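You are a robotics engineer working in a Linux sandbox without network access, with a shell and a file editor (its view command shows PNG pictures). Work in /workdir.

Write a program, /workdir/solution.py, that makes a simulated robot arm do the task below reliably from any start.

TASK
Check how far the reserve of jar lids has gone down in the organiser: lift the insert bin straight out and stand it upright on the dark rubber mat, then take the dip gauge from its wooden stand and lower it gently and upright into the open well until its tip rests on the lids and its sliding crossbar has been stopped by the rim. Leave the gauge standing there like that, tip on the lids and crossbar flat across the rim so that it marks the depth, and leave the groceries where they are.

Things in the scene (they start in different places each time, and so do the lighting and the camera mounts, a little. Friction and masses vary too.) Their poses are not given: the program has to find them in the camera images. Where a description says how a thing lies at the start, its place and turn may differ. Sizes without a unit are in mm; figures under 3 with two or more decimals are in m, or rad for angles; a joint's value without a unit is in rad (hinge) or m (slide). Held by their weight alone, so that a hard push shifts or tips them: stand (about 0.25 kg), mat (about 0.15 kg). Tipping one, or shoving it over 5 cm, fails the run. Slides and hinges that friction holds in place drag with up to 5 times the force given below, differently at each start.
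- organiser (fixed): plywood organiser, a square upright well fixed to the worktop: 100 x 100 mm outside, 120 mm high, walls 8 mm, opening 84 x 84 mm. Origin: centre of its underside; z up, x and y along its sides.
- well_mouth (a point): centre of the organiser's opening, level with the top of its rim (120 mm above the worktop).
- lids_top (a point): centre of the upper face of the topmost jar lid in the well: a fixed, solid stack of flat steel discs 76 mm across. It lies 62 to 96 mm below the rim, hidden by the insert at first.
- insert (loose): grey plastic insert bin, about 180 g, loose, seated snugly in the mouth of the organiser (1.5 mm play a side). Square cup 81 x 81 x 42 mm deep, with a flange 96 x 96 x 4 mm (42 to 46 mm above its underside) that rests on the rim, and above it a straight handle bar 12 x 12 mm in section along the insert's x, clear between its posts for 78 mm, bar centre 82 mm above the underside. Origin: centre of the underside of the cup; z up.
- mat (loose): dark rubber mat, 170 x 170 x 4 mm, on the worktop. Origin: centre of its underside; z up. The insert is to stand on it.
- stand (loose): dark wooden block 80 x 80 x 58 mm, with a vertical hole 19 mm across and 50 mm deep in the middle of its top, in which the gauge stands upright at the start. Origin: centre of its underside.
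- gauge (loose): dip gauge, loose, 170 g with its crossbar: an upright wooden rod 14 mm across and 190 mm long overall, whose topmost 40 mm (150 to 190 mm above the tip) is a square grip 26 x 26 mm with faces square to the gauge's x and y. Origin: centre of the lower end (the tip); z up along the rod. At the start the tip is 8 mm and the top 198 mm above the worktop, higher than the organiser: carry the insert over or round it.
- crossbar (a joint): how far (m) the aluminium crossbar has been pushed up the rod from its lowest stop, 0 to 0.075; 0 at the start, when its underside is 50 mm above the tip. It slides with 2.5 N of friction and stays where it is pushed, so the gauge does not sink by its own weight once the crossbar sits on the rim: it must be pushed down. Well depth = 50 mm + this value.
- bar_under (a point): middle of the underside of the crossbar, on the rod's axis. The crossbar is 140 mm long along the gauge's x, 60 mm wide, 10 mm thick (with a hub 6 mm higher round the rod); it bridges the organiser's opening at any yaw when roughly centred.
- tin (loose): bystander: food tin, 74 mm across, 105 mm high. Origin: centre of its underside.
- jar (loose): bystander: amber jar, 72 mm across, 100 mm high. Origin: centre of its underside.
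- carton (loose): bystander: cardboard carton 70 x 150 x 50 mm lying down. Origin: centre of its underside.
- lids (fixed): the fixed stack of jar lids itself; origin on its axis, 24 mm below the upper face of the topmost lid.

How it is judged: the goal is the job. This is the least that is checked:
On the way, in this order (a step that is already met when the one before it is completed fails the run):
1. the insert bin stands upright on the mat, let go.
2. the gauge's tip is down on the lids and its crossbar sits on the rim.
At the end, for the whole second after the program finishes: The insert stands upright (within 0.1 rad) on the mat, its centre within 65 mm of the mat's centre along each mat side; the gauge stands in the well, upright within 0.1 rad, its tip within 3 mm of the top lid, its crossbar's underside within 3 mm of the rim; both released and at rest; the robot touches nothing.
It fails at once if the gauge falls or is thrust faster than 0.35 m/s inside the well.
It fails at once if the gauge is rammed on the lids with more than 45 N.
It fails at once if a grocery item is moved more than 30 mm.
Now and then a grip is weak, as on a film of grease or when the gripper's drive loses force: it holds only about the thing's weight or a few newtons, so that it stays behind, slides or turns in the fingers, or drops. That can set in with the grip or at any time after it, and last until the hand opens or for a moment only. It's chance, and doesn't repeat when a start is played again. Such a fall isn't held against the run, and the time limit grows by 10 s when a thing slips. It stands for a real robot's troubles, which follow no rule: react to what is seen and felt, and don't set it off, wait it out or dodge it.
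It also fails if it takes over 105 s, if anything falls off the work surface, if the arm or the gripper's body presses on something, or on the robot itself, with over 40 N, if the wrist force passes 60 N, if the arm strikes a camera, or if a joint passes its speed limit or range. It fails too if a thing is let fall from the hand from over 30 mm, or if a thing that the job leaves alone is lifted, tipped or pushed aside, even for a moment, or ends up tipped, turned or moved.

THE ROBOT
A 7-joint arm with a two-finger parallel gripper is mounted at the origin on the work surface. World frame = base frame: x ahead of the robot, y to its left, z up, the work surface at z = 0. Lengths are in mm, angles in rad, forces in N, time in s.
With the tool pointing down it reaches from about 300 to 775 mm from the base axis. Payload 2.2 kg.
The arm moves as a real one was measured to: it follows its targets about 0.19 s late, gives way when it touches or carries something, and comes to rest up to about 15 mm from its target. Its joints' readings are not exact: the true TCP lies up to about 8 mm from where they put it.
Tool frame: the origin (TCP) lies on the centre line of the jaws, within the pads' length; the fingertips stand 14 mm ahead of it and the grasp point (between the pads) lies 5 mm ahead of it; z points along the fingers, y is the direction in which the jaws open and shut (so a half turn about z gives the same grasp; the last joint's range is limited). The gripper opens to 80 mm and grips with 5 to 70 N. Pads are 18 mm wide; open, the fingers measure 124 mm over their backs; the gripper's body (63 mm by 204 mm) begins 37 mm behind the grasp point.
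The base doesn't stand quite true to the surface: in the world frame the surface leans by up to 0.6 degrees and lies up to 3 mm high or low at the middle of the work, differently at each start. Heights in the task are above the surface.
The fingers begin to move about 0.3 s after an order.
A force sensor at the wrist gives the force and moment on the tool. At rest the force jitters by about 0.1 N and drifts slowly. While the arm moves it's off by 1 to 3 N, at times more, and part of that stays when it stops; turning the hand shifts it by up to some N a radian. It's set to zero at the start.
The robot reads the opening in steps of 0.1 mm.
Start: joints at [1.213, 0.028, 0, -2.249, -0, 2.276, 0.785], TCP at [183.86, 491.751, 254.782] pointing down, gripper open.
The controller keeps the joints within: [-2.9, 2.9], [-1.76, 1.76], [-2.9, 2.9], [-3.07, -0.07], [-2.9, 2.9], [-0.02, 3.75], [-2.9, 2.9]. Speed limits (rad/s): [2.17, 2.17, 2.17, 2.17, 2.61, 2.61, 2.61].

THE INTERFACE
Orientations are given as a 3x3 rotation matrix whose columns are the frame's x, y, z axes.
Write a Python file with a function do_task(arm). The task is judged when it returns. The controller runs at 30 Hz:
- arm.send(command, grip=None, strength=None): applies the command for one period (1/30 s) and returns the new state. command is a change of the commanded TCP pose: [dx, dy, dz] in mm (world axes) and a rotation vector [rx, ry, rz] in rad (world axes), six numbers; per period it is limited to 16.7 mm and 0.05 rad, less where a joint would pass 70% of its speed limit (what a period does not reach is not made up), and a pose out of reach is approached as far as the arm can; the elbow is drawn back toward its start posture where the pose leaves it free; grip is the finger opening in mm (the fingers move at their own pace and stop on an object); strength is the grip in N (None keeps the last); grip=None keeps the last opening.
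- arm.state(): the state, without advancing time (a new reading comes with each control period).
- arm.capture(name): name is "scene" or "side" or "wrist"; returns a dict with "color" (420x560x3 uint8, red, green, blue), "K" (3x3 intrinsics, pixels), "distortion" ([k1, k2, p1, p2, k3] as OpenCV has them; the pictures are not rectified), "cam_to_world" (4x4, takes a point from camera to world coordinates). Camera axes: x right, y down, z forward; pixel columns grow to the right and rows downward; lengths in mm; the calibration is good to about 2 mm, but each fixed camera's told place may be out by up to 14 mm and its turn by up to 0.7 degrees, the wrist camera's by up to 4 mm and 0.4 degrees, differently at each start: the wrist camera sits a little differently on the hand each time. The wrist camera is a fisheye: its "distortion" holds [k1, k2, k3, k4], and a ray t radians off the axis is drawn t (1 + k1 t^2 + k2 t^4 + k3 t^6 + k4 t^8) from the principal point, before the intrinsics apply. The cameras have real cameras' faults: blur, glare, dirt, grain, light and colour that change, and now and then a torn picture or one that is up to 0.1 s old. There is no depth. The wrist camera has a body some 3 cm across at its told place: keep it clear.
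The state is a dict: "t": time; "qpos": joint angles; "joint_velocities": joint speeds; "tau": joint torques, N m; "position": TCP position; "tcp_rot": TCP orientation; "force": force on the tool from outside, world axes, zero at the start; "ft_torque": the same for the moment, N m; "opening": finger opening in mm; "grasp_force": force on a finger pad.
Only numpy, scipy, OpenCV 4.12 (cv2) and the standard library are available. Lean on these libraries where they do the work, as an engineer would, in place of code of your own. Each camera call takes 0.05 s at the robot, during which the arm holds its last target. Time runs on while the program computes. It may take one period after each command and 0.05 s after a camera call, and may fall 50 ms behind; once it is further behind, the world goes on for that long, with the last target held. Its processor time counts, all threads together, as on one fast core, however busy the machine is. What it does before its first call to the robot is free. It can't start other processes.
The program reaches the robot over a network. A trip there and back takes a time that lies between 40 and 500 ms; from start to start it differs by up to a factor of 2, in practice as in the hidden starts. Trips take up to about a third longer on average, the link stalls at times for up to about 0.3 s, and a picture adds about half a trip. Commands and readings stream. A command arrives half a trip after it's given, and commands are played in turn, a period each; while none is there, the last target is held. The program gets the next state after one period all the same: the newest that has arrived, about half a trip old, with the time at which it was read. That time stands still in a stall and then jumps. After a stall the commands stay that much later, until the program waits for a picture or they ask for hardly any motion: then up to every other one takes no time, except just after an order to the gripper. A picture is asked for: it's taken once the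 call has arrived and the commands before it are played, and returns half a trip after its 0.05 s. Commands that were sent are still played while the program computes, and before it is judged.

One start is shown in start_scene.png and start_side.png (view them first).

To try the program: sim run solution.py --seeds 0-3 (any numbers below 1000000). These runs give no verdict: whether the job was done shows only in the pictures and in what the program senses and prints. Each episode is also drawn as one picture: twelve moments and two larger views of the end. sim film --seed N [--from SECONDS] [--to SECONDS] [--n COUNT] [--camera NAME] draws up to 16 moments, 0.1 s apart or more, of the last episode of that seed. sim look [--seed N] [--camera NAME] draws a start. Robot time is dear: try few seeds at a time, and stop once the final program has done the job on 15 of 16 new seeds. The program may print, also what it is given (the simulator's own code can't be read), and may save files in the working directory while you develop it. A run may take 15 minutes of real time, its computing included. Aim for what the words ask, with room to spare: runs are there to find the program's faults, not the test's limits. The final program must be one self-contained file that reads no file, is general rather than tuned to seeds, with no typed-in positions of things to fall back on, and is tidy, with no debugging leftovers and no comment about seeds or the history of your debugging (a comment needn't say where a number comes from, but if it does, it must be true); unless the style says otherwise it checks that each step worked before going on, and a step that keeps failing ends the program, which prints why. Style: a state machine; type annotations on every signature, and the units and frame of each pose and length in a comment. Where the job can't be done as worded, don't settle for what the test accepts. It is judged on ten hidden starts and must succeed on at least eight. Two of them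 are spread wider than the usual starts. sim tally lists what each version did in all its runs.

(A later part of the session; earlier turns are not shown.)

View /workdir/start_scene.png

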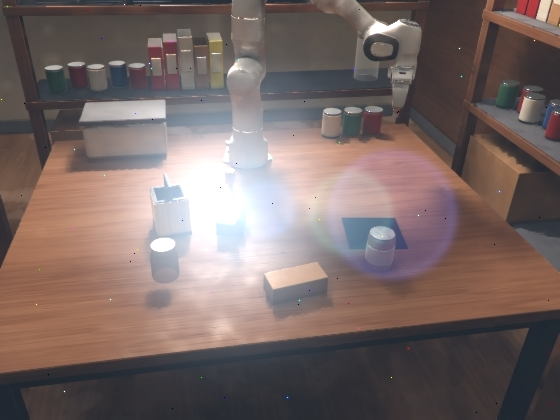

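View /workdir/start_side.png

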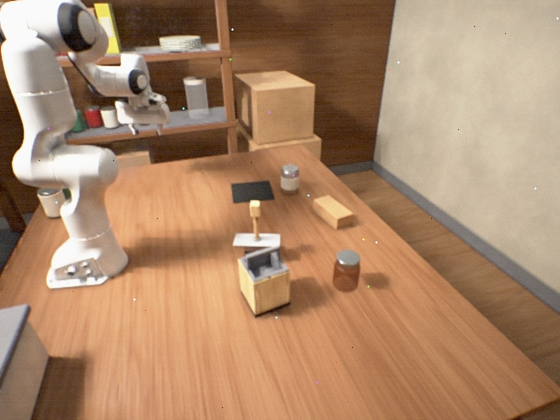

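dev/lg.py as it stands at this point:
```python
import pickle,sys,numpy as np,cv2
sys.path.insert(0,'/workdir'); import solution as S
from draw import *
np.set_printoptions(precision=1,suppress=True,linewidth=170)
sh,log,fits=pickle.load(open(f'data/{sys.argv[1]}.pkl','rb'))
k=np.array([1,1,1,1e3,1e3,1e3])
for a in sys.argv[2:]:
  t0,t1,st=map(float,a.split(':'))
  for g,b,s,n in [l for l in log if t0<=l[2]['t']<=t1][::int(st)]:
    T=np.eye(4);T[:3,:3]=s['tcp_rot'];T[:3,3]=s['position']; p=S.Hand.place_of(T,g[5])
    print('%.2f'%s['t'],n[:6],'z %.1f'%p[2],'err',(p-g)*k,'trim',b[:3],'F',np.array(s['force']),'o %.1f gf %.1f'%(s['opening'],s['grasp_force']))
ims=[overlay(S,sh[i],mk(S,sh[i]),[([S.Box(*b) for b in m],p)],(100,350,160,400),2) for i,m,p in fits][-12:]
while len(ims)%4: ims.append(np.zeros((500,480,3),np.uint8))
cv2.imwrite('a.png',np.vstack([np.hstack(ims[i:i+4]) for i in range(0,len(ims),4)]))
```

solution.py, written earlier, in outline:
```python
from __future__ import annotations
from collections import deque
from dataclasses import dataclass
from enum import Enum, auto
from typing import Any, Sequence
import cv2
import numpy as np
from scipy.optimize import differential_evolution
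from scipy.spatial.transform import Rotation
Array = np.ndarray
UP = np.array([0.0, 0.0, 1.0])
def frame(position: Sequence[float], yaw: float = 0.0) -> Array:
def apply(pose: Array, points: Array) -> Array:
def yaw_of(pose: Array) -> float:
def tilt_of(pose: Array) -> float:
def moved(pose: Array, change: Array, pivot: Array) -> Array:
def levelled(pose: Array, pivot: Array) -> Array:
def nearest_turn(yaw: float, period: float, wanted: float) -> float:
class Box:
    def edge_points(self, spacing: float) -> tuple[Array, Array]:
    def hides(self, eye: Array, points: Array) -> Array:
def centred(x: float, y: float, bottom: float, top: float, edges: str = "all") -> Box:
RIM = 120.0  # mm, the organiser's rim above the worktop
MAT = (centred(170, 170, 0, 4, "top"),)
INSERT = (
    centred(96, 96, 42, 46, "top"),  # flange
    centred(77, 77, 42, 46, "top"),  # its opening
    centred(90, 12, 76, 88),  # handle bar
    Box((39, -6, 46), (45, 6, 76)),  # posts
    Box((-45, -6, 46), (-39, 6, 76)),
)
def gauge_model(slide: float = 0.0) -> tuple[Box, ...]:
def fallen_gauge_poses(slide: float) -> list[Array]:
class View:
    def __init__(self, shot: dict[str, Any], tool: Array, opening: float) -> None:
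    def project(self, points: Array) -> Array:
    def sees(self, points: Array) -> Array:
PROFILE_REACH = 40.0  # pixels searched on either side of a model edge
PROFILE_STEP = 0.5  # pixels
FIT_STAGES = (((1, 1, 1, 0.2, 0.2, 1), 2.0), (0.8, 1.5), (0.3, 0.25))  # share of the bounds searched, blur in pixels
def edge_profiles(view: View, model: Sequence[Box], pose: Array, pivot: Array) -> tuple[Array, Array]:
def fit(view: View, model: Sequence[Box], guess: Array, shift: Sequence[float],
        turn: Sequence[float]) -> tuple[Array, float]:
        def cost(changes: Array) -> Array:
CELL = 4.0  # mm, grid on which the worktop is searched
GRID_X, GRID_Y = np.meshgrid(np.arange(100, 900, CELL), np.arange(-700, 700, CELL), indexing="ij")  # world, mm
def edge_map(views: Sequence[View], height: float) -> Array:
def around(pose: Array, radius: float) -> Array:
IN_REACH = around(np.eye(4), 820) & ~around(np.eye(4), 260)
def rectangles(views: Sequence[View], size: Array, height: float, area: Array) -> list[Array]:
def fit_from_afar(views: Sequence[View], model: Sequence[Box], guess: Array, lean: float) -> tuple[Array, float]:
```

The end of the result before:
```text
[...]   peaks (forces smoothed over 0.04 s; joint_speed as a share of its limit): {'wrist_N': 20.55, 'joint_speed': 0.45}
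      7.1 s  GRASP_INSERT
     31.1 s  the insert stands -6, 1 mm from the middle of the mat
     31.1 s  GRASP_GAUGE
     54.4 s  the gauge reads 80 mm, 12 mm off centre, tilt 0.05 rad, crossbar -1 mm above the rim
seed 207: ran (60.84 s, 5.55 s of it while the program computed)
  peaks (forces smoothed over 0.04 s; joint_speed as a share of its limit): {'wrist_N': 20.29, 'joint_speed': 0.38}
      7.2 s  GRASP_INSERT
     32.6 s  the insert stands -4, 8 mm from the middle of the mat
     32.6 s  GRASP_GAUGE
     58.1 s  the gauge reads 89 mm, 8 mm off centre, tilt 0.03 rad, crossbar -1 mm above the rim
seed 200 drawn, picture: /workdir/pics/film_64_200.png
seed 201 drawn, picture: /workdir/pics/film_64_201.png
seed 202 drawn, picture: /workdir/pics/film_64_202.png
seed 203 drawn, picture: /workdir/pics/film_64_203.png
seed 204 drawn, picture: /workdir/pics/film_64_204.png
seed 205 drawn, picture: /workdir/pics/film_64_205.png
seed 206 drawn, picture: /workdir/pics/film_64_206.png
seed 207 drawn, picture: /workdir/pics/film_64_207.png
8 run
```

```bash
cd /workdir; cat > dev/mont.py <<'EOF'
import cv2,numpy as np,sys
t=[]
for f in sys.argv[1:]:
    im=cv2.imread(f); t.append(np.hstack([cv2.resize(im[830:970,230:370],(400,400),interpolation=cv2.INTER_CUBIC),im[725:1125,680:1130]]))
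cv2.imwrite('dev/b.png',np.vstack([np.hstack(t[i:i+2]) for i in range(0,len(t),2)]))
EOF
python3 dev/mont.py pics/film_64_20*.png
```

View /workdir/dev/b.png

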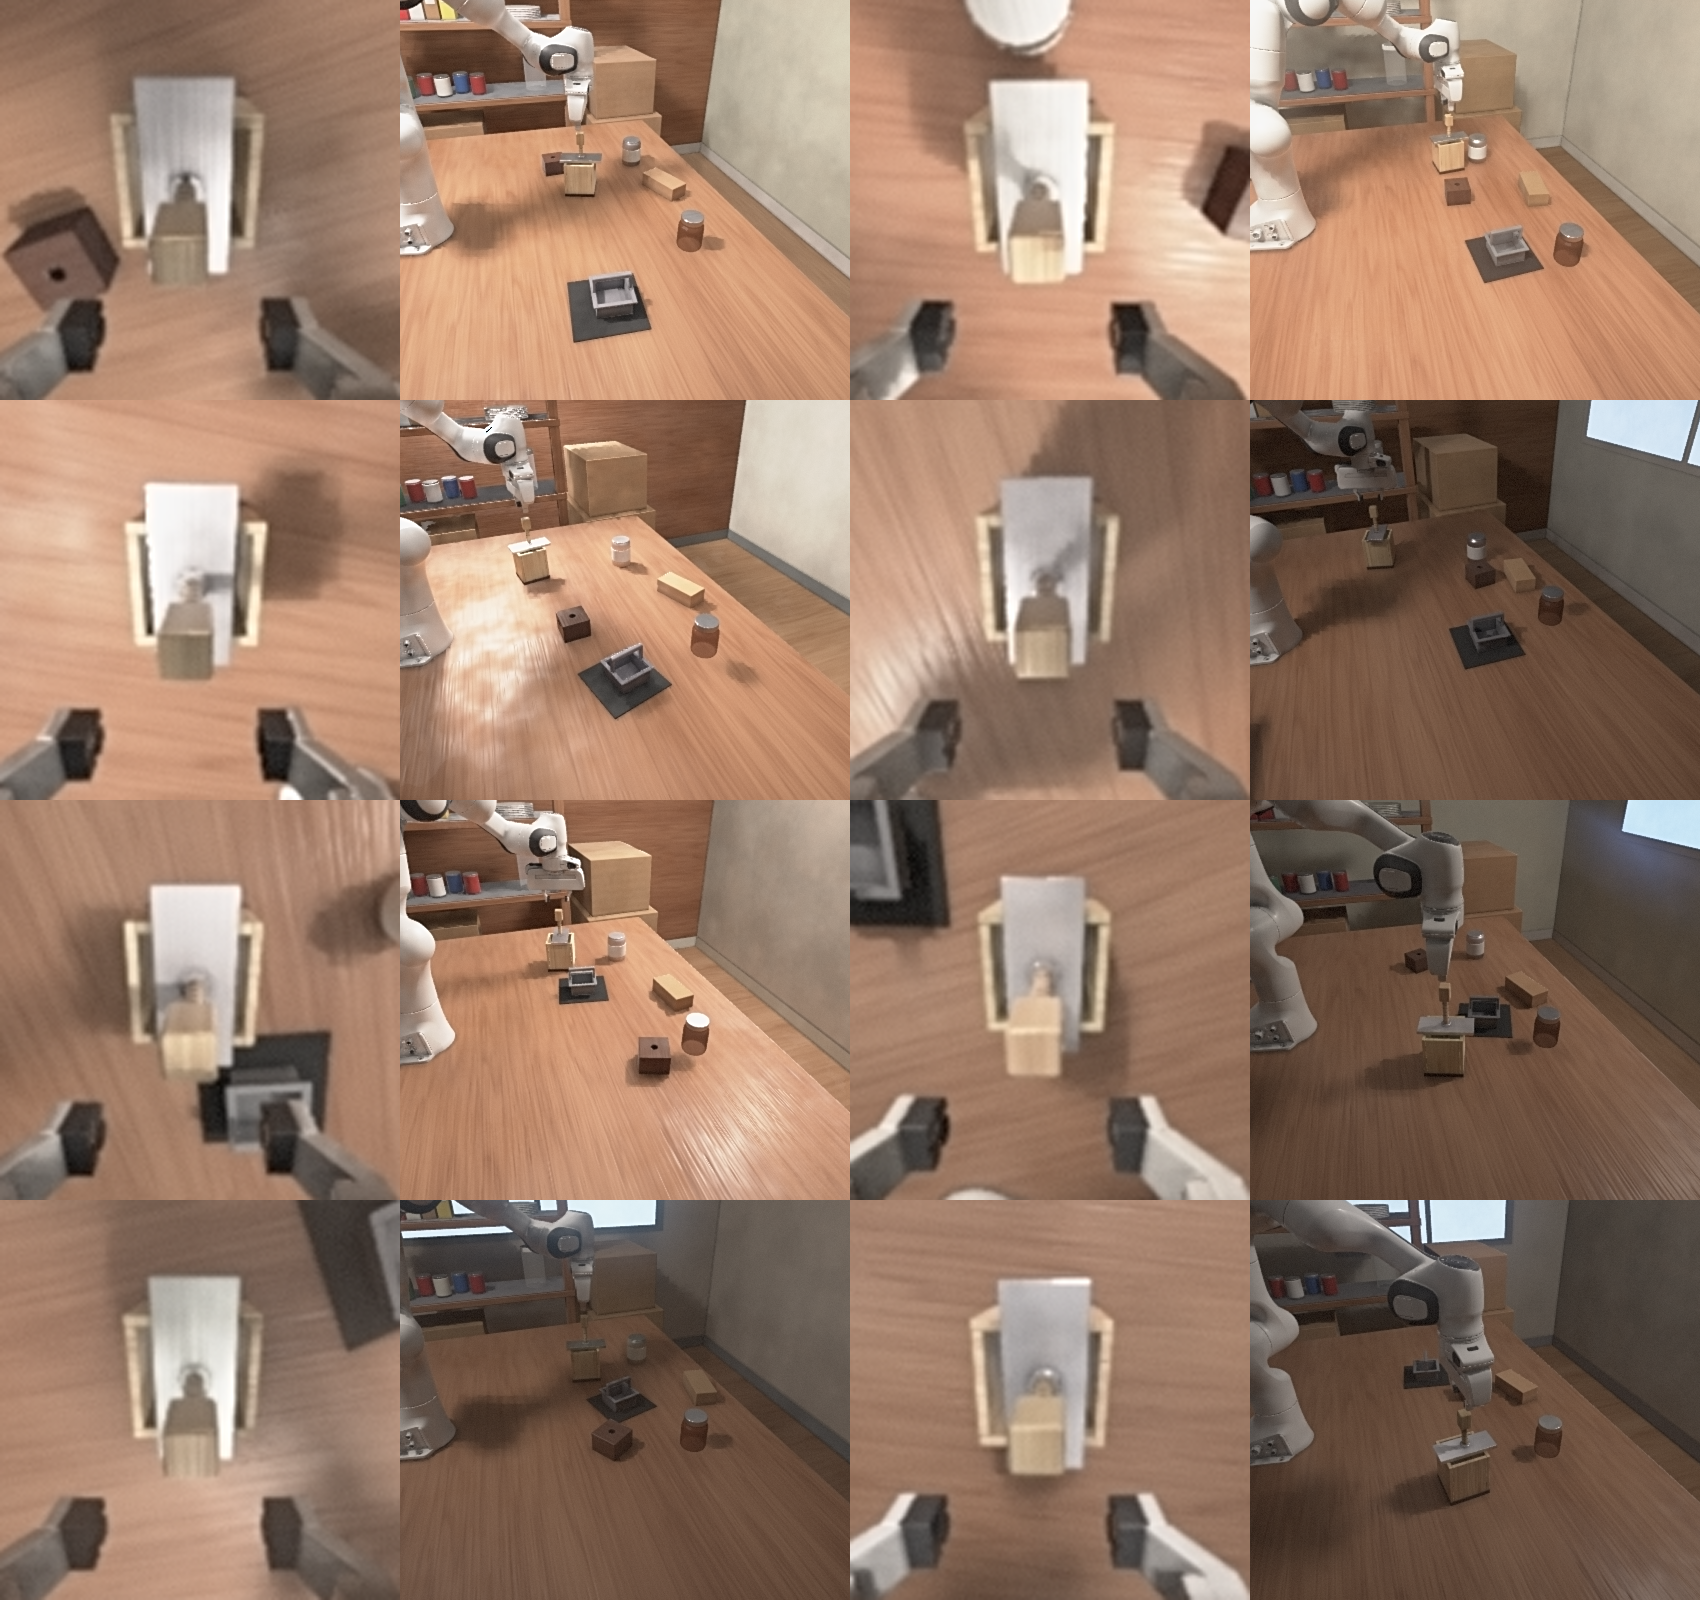

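```bash
cd /workdir; sim run solution.py --seeds 208-215 > dev/out.txt; grep -v "printed:" dev/out.txt | grep -Ev "s  (SURVEY|LIFT_|PLACE_|CHECK_|CARRY_|PUSH_)|drawn"; python3 dev/mont.py $(grep -o '/workdir/pics/film.*png' dev/out.txt)
```

View /workdir/dev/b.png

```text
seed 208: ran (61.32 s, 5.59 s of it while the program computed)
  peaks (forces smoothed over 0.04 s; joint_speed as a share of its limit): {'wrist_N': 19.73, 'joint_speed': 0.5}
      7.2 s  GRASP_INSERT
     35.3 s  the insert stands -10, 5 mm from the middle of the mat
     35.3 s  GRASP_GAUGE
     58.1 s  the gauge reads 77 mm, 11 mm off centre, tilt 0.06 rad, crossbar 0 mm above the rim
seed 209: ran (64.24 s, 5.34 s of it while the program computed)
  peaks (forces smoothed over 0.04 s; joint_speed as a share of its limit): {'wrist_N': 19.32, 'joint_speed': 0.33}
      6.8 s  GRASP_INSERT
     17.1 s  the grip is weak
     18.9 s  GRASP_INSERT
     40.0 s  the insert stands -4, -4 mm from the middle of the mat
     40.0 s  GRASP_GAUGE
     61.7 s  the gauge reads 83 mm, 5 mm off centre, tilt 0.02 rad, crossbar -1 mm above the rim
seed 210: ran (61.97 s, 6.03 s of it while the program computed)
  peaks (forces smoothed over 0.04 s; joint_speed as a share of its limit): {'wrist_N': 20.23, 'joint_speed': 0.23}
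      7.3 s  GRASP_INSERT
     32.3 s  the insert stands -4, -5 mm from the middle of the mat
     32.3 s  GRASP_GAUGE
     58.7 s  the gauge reads 95 mm, 11 mm off centre, tilt 0.04 rad, crossbar -2 mm above the rim
seed 211: ran (60.15 s, 5.66 s of it while the program computed)
  peaks (forces smoothed over 0.04 s; joint_speed as a share of its limit): {'wrist_N': 19.51, 'joint_speed': 0.33}
      7.1 s  GRASP_INSERT
     29.9 s  the insert stands -7, -5 mm from the middle of the mat
     29.9 s  GRASP_GAUGE
     57.0 s  the gauge reads 74 mm, 8 mm off centre, tilt 0.05 rad, crossbar -2 mm above the rim
seed 212: ran (59.18 s, 5.23 s of it while the program computed)
  peaks (forces smoothed over 0.04 s; joint_speed as a share of its limit): {'wrist_N': 19.88, 'joint_speed': 0.26}
      7.2 s  GRASP_INSERT
     33.4 s  the insert stands 6, -5 mm from the middle of the mat
     33.4 s  GRASP_GAUGE
     56.1 s  the gauge reads 68 mm, 10 mm off centre, tilt 0.02 rad, crossbar -4 mm above the rim
seed 213: ran (54.73 s, 5.12 s of it while the program computed)
  peaks (forces smoothed over 0.04 s; joint_speed as a share of its limit): {'wrist_N': 20.1, 'joint_speed': 0.37}
      6.9 s  GRASP_INSERT
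     27.7 s  the insert stands 1, 10 mm from the middle of the mat
     27.7 s  GRASP_GAUGE
     51.8 s  the gauge reads 65 mm, 7 mm off centre, tilt 0.02 rad, crossbar -1 mm above the rim
seed 214: ran (57.67 s, 5.37 s of it while the program computed)
  peaks (forces smoothed over 0.04 s; joint_speed as a share of its limit): {'wrist_N': 19.46, 'joint_speed': 0.38}
      6.7 s  GRASP_INSERT
     31.7 s  the insert stands -7, 0 mm from the middle of the mat
     31.7 s  GRASP_GAUGE
     54.5 s  the gauge reads 74 mm, 10 mm off centre, tilt 0.02 rad, crossbar -3 mm above the rim
seed 215: ran (54.78 s, 4.97 s of it while the program computed)
  peaks (forces smoothed over 0.04 s; joint_speed as a share of its limit): {'wrist_N': 19.78, 'joint_speed': 0.42}
      6.7 s  GRASP_INSERT
     28.2 s  the insert stands -2, -3 mm from the middle of the mat
     28.2 s  GRASP_GAUGE
     51.8 s  the gauge reads 74 mm, 11 mm off centre, tilt 0.02 rad, crossbar -1 mm above the rim
8 run
```

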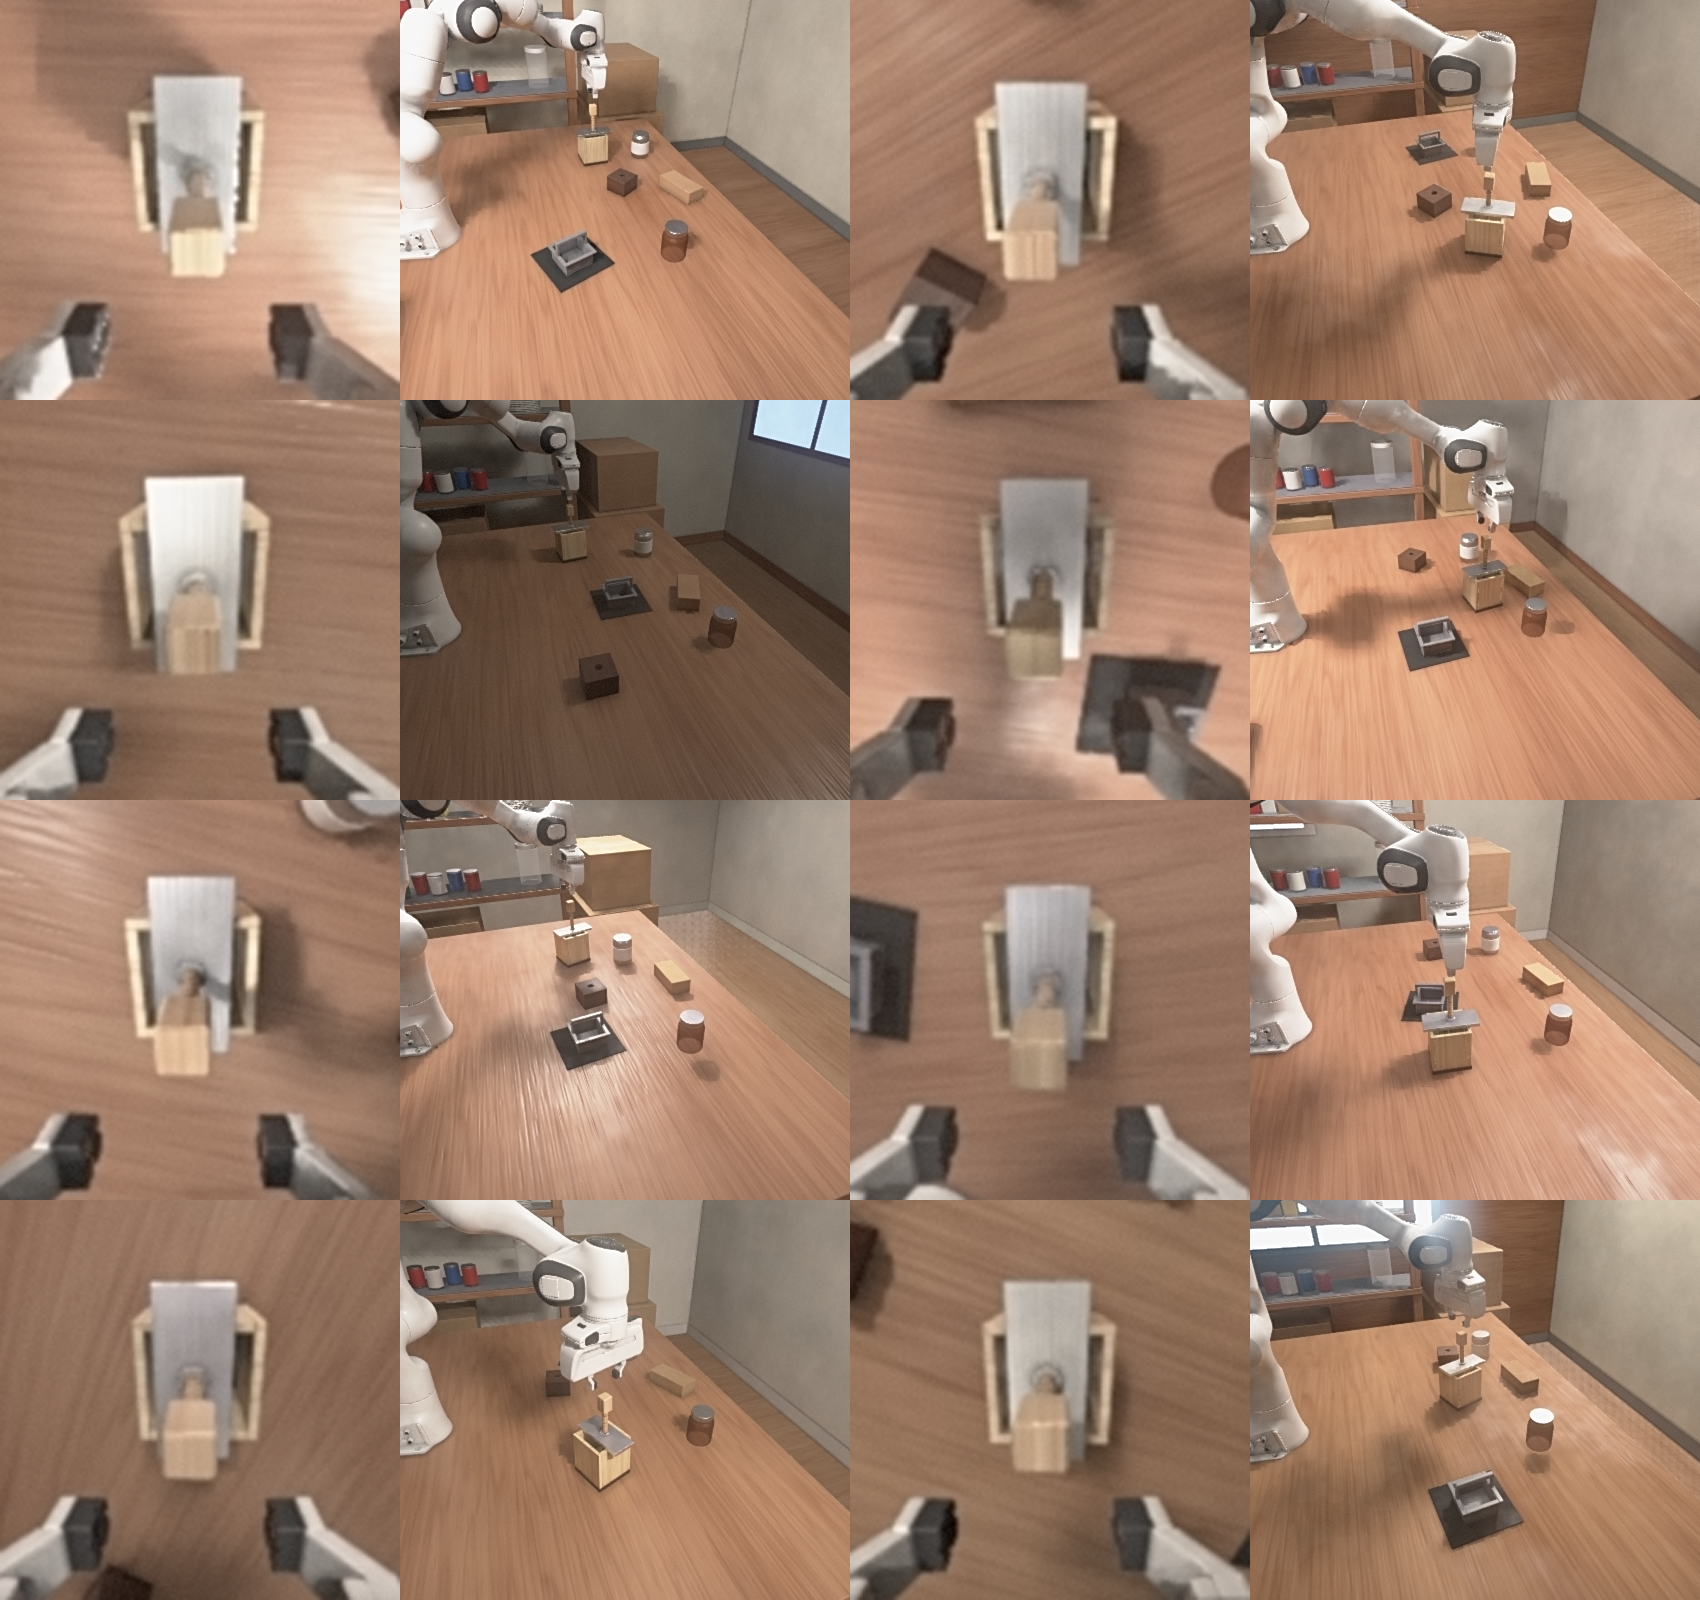

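```bash
cd /workdir; sim tally | tail -25; python3 - <<'EOF'
import ast,re
src=open('solution.py').read(); t=ast.parse(src)
for n in ast.walk(t):
    if isinstance(n,ast.FunctionDef):
        if n.returns is None or any(a.annotation is None and a.arg!='self' for a in n.args.args): print('unannotated',n.name)
        if len(re.findall(r'\b'+n.name+r'\b',src,re.I))<2 and not n.name.startswith('__'): print('unused',n.name)
for n in set(re.findall(r'\b[A-Z][A-Z_]{2,}\b',src)):
    if len(re.findall(r'\b'+n+r'\b',src))<2: print('once',n)
print(len(src.splitlines()),max(map(len,src.splitlines())),re.findall(r'seed|open\(|debug',src,re.I))
EOF
cp $(grep -o '/workdir/pics/film.*214.png' dev/out.txt) dev/a.png
```

View /workdir/dev/a.png

```text
version 1, dev/collect.py: 3 runs, on seeds 0-2; peak wrist force 1 N, highest fall 0 mm, largest shift of a thing to be left alone 0 mm
version 2, dev/collect.py: 3 runs, on seeds 3-5; peak wrist force 3 N, highest fall 0 mm, largest shift of a thing to be left alone 0 mm
version 3, dev/rec.py: 3 runs, on seeds 0-2; peak wrist force 20 N, highest fall 0 mm, largest shift of a thing to be left alone 6 mm
version 4, dev/rec.py: 8 runs, on seeds 3-10; peak wrist force 25 N, highest fall 0 mm, largest shift of a thing to be left alone 6 mm
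version 5, dev/drop_g.py: 3 runs, on seeds 11-13; peak wrist force 30 N, highest fall 130 mm, largest shift of a thing to be left alone 5 mm
version 6, dev/rec.py: 8 runs, on seeds 14-21; peak wrist force 22 N, highest fall 0 mm, largest shift of a thing to be left alone 7 mm
version 7, dev/drop_g.py: 4 runs, on seeds 11-14; peak wrist force 30 N, highest fall 143 mm, largest shift of a thing to be left alone 8 mm
version 8, dev/fault_a.py: 3 runs, on seeds 22-24; peak wrist force 20 N, highest fall 115 mm, largest shift of a thing to be left alone 6 mm
version 9, dev/fault_b.py: 2 runs, on seeds 25-26; peak wrist force 22 N, highest fall 38 mm, largest shift of a thing to be left alone 113 mm
version 10, dev/surv.py: 16 runs, on seeds 100-115; peak wrist force 3 N, highest fall 0 mm, largest shift of a thing to be left alone 0 mm
version 11, dev/fault_c.py: 3 runs, on seeds 4,23,26; peak wrist force 20 N, highest fall 14 mm, largest shift of a thing to be left alone 6 mm
version 12, solution.py as it stands: 16 runs, on seeds 200-215; peak wrist force 24 N, highest fall 0 mm, largest shift of a thing to be left alone 6 mm
unused do_task
927 120 []
```

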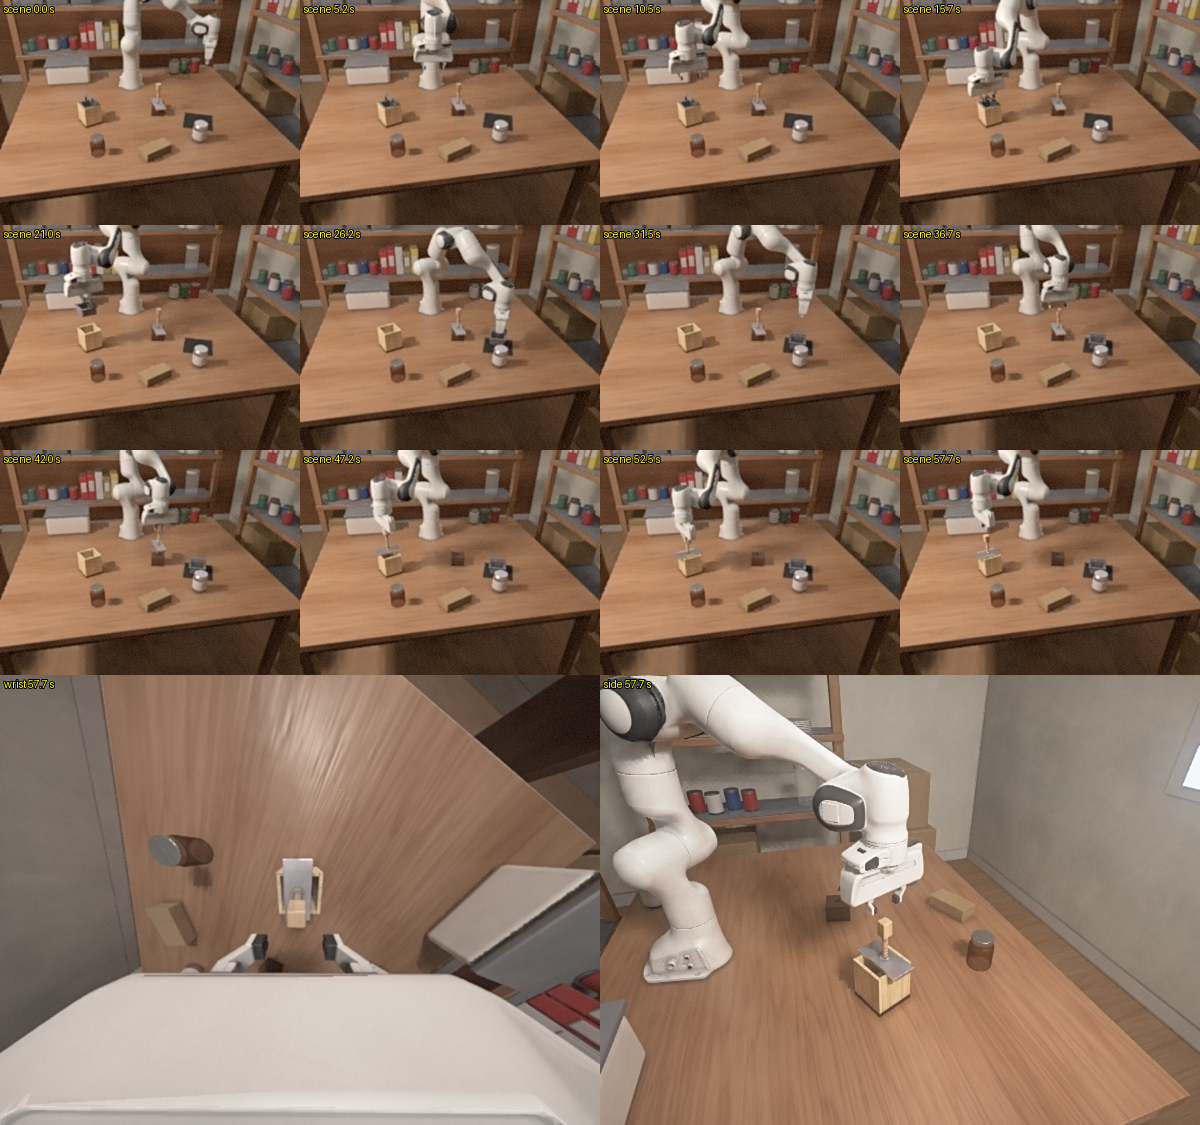

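```bash
cd /workdir; cat > dev/half.py <<'EOF'
import sys; sys.path.insert(0,'/workdir')
import solution as S
def do_task(arm):
    j=S.Job(arm); j.grasp_gauge=lambda: S.State.DONE; j.say=lambda t:None; j.run()
EOF
sim run dev/half.py --seeds 0-2 | grep ran; sim tally | tail -1; cd dev; for f in r24309_4165:40:44.5 r24309_4163:36.7:41; do python3 lg.py ${f%%:*} ${f#*:}:5; echo; done
```

View /workdir/pics/film_37_26.png

```text
seed 0: ran (33.14 s, 3.32 s of it while the program computed)
seed 1: ran (33.95 s, 2.99 s of it while the program computed)
seed 2: ran (31.51 s, 3.14 s of it while the program computed)
version 13, dev/half.py: 3 runs, on seeds 0-2; peak wrist force 18 N, highest fall 0 mm, largest shift of a thing to be left alone 0 mm
40.02 GRASP_ z 180.0 err [ 0.4 -0.3 -0.2 -0.2  0.   0.1] trim [ 4.5 -6.8 -0.5] F [-0.2  0.5  0.2] o 41.7 gf 0.0
40.19 GRASP_ z 180.0 err [ 0.5 -0.4 -0.2 -0.5 -0.3  0.1] trim [ 4.5 -6.8 -0.5] F [-0.2  0.7 -0.3] o 25.6 gf 69.8
40.35 LIFT_G z 180.0 err [ 0.7 -0.4 -0.3 -0.8 -0.3  0.1] trim [ 4.5 -6.8 -0.5] F [-0.1  0.7  0.2] o 25.6 gf 69.8
40.52 LIFT_G z 180.0 err [ 0.7 -0.4 -3.7 -0.8 -0.3  0.1] trim [ 4.5 -6.8 -0.5] F [-0.3  0.8  0.5] o 25.6 gf 69.8
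40.68 LIFT_G z 180.0 err [  0.7  -0.4 -11.   -0.8  -0.2   0.1] trim [ 4.5 -6.8 -0.5] F [-0.2  0.7  0.6] o 25.6 gf 69.8
40.85 LIFT_G z 180.1 err [  0.7  -0.4 -19.3  -0.8  -0.3  -0. ] trim [ 4.5 -6.8 -0.5] F [-0.2  0.6  0. ] o 25.6 gf 69.8
41.02 LIFT_G z 180.3 err [  0.9  -0.7 -27.4  -0.8  -1.    0.1] trim [ 4.5 -6.8 -0.5] F [-0.2  0.5 -1.7] o 25.6 gf 69.8
41.18 LIFT_G z 182.5 err [  2.6  -2.  -29.7  -3.1  -5.6   0.3] trim [ 4.5 -6.8 -0.3] F [-0.5  0.9 -1.9] o 25.6 gf 69.8
41.35 LIFT_G z 186.3 err [  4.9  -3.6 -25.9  -6.2 -11.4   0.7] trim [ 4.5 -6.8  1.2] F [ 0.2  0.2 -1.8] o 25.6 gf 69.8
41.52 LIFT_G z 193.5 err [  5.7  -4.3 -18.7  -6.3 -12.2   0.8] trim [ 4.5 -6.8  3.5] F [-0.2  0.7 -1.9] o 25.6 gf 69.8
41.68 LIFT_G z 200.4 err [  5.7  -4.4 -11.8  -5.9 -12.5   0.6] trim [ 4.5 -6.8  4.9] F [-0.8  0.9 -1.5] o 25.6 gf 69.8
41.85 LIFT_G z 203.0 err [  5.8  -4.5  -9.2  -4.9 -10.8   0.4] trim [ 4.5 -6.8  8.2] F [-0.1  0.7 -1.8] o 25.6 gf 69.8
42.02 LIFT_G z 204.5 err [ 6.2 -4.7 -7.6 -3.3 -8.1  0.3] trim [ 3.5 -6.  10.5] F [-0.1  0.5 -1.7] o 25.6 gf 69.8
42.18 LIFT_G z 206.0 err [ 6.5 -4.9 -6.2 -1.9 -5.4  0.2] trim [ 0.4 -3.6 11.5] F [ 0.1  0.2 -2. ] o 25.6 gf 69.8
42.86 LIFT_G z 215.0 err [ 5.7 -4.5  2.1  0.9  0.8 -0.3] trim [-0.8 -2.7 10.7] F [ 0.5  0.4 -1.8] o 25.6 gf 69.8
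43.02 LIFT_G z 215.1 err [ 5.6 -4.4 -6.   0.9  1.  -0.3] trim [-1.8 -1.9 10.5] F [ 0.3  0.3 -1.7] o 25.6 gf 69.8
43.19 LIFT_G z 215.1 err [  5.5  -4.3 -22.1   1.    1.3  -0.1] trim [-3.9 -0.3 11.2] F [ 0.1  0.2 -2.4] o 25.6 gf 69.8
43.36 LIFT_G z 220.4 err [  4.6  -3.5 -38.1   1.6   2.3   0.2] trim [-5.2  0.7 11. ] F [ 0.1 -0.1 -2.6] o 25.6 gf 69.8
43.53 LIFT_G z 237.0 err [  2.1  -1.5 -44.7   2.    2.    0.5] trim [-5.3  0.8 10.8] F [ 0.3 -0.3 -2.4] o 25.6 gf 69.8
43.69 LIFT_G z 258.6 err [ -0.6   0.8 -44.4   2.7   1.    0.7] trim [-5.3  0.8 10.8] F [ 0.6  0.6 -2. ] o 25.6 gf 69.8
43.86 LIFT_G z 283.3 err [ -1.8   1.9 -35.8   2.8  -0.9   1.1] trim [-5.3  0.8 10.8] F [ 0.6 -0.  -3. ] o 25.6 gf 69.8
44.02 LIFT_G z 305.3 err [ -2.1   2.3 -22.    2.8  -2.3   1.4] trim [-5.3  0.8 10.8] F [ 0.5  0.2 -1.1] o 25.6 gf 69.8
44.18 CARRY_ z 320.6 err [-2.8  1.1 -7.4  2.6 -3.3  2.3] trim [-4.7  0.3 10.8] F [ 0.2 -0.3 -0.6] o 25.6 gf 69.8
44.36 CARRY_ z 329.1 err [ -9.8 -11.3   1.1   2.4  -4.1  10.8] trim [-3.8  0.6 10.8] F [-0.1  0.3 -1.2] o 25.6 gf 69.8

36.72 GRASP_ z 189.2 err [-1.4  1.2  1.  -0.  -0.4  0. ] trim [ 2.2 -5.2  0.7] F [-0.5 -0.5 -0.1] o 45.0 gf 0.0
36.88 GRASP_ z 189.1 err [-1.4  1.2  1.  -0.  -0.4  0. ] trim [ 2.2 -5.2  0.7] F [-0.1 -0.1  0.1] o 28.5 gf 0.4
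37.05 GRASP_ z 189.2 err [-1.2  1.1  1.  -0.5 -0.7  0.1] trim [ 2.2 -5.2  0.7] F [-0.5 -0.6  0.6] o 25.6 gf 69.8
37.22 LIFT_G z 189.1 err [-1.2  1.1 -1.5 -0.6 -0.6  0. ] trim [ 2.2 -5.2  0.7] F [-0.6 -0.6  0.7] o 25.6 gf 69.8
37.38 LIFT_G z 189.2 err [-1.1  1.1 -8.1 -0.6 -0.7  0. ] trim [ 2.2 -5.2  0.7] F [-0.6 -0.3 -0. ] o 25.6 gf 69.8
37.55 LIFT_G z 189.4 err [ -1.    0.9 -16.3  -0.7  -1.2   0. ] trim [ 2.2 -5.2  0.7] F [-0.1 -0.6 -1.8] o 25.6 gf 69.8
37.72 LIFT_G z 191.7 err [  0.7  -0.6 -22.3  -3.1  -6.1   0.3] trim [ 2.2 -5.2  0.7] F [-0.9 -0.1 -1.8] o 25.6 gf 69.8
37.88 LIFT_G z 195.7 err [  2.9  -2.2 -24.4  -5.9 -12.    0.7] trim [ 2.2 -5.2  0.7] F [-0.6 -0.1 -2.1] o 25.6 gf 69.8
38.05 LIFT_G z 203.1 err [  3.5  -2.8 -17.1  -5.1 -10.7   0.7] trim [ 2.2 -5.2  0.7] F [-0.6 -0.1 -1.9] o 25.6 gf 69.8
38.22 LIFT_G z 209.9 err [  3.5  -3.  -10.2  -3.7  -9.    0.4] trim [ 2.2 -5.2  0.7] F [-0.6  0.1 -1.2] o 25.6 gf 69.8
38.38 LIFT_G z 211.2 err [ 3.5 -3.1 -8.9 -3.1 -8.2  0.2] trim [ 2.2 -5.2  0.9] F [-0.6 -0.4 -1.5] o 25.6 gf 69.8
38.55 LIFT_G z 211.2 err [ 3.4 -3.  -9.  -2.9 -7.6  0.1] trim [ 2.2 -5.2  4.7] F [-0.5 -0.5 -1.4] o 25.6 gf 69.8
38.72 LIFT_G z 211.8 err [ 3.6 -2.8 -8.3 -1.9 -5.6  0.3] trim [ 2.2 -5.2  7.6] F [-0.2 -0.5 -1.6] o 25.6 gf 69.8
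38.88 LIFT_G z 214.3 err [ 4.3 -3.2 -5.8 -0.7 -2.9  0.3] trim [ 0.1 -3.7  8.1] F [-0.2 -0.8 -1.4] o 25.6 gf 69.8
39.05 LIFT_G z 216.8 err [ 4.3 -3.5 -3.3 -0.3 -1.5  0.1] trim [-1.2 -2.5  8.9] F [-0.1 -0.7 -1.5] o 25.6 gf 69.8
39.53 LIFT_G z 219.3 err [ 3.9 -3.3 -5.8 -0.3 -1.7 -0.2] trim [-1.6 -2.1  8.6] F [-0.4 -0.3 -1.4] o 25.6 gf 69.8
39.70 LIFT_G z 219.5 err [  3.8  -3.2 -19.9  -0.1  -1.1  -0.1] trim [-2.9 -1.   8.8] F [-0.3 -0.3 -2.1] o 25.6 gf 69.8
39.87 LIFT_G z 223.7 err [  2.8  -2.2 -36.4   1.    1.4   0.3] trim [-4.  -0.3  8.8] F [-0.4 -0.2 -2.8] o 25.6 gf 69.8
40.03 LIFT_G z 237.6 err [  1.1  -0.6 -45.8   2.1   2.9   0.6] trim [-3.9 -0.4  8.7] F [-0.1 -1.  -1.5] o 25.6 gf 69.8
40.20 LIFT_G z 260.3 err [  0.1   0.2 -44.7   2.3   1.2   0.7] trim [-3.9 -0.4  8.7] F [-0.4 -0.1 -1.2] o 25.6 gf 69.8
40.37 LIFT_G z 285.5 err [ -0.3   0.7 -35.3   2.3  -1.1   1. ] trim [-3.9 -0.4  8.7] F [-0.2  0.1 -1.7] o 25.6 gf 69.8
40.53 LIFT_G z 307.4 err [ -0.5   0.9 -20.4   2.3  -2.6   1.2] trim [-3.9 -0.4  8.7] F [-0.9 -0.5 -1.3] o 25.6 gf 69.8
40.70 CARRY_ z 322.5 err [-0.6 -0.8 -5.5  2.1 -3.8 -3.9] trim [-3.6 -0.5  8.7] F [ 0.4 -0.1 -1. ] o 25.6 gf 69.8
40.87 CARRY_ z 328.2 err [ -0.6 -11.7   0.2   1.8  -4.2 -34.9] trim [-3.5 -0.4  8.7] F [-0.3 -0.6 -0.9] o 25.6 gf 69.8
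```

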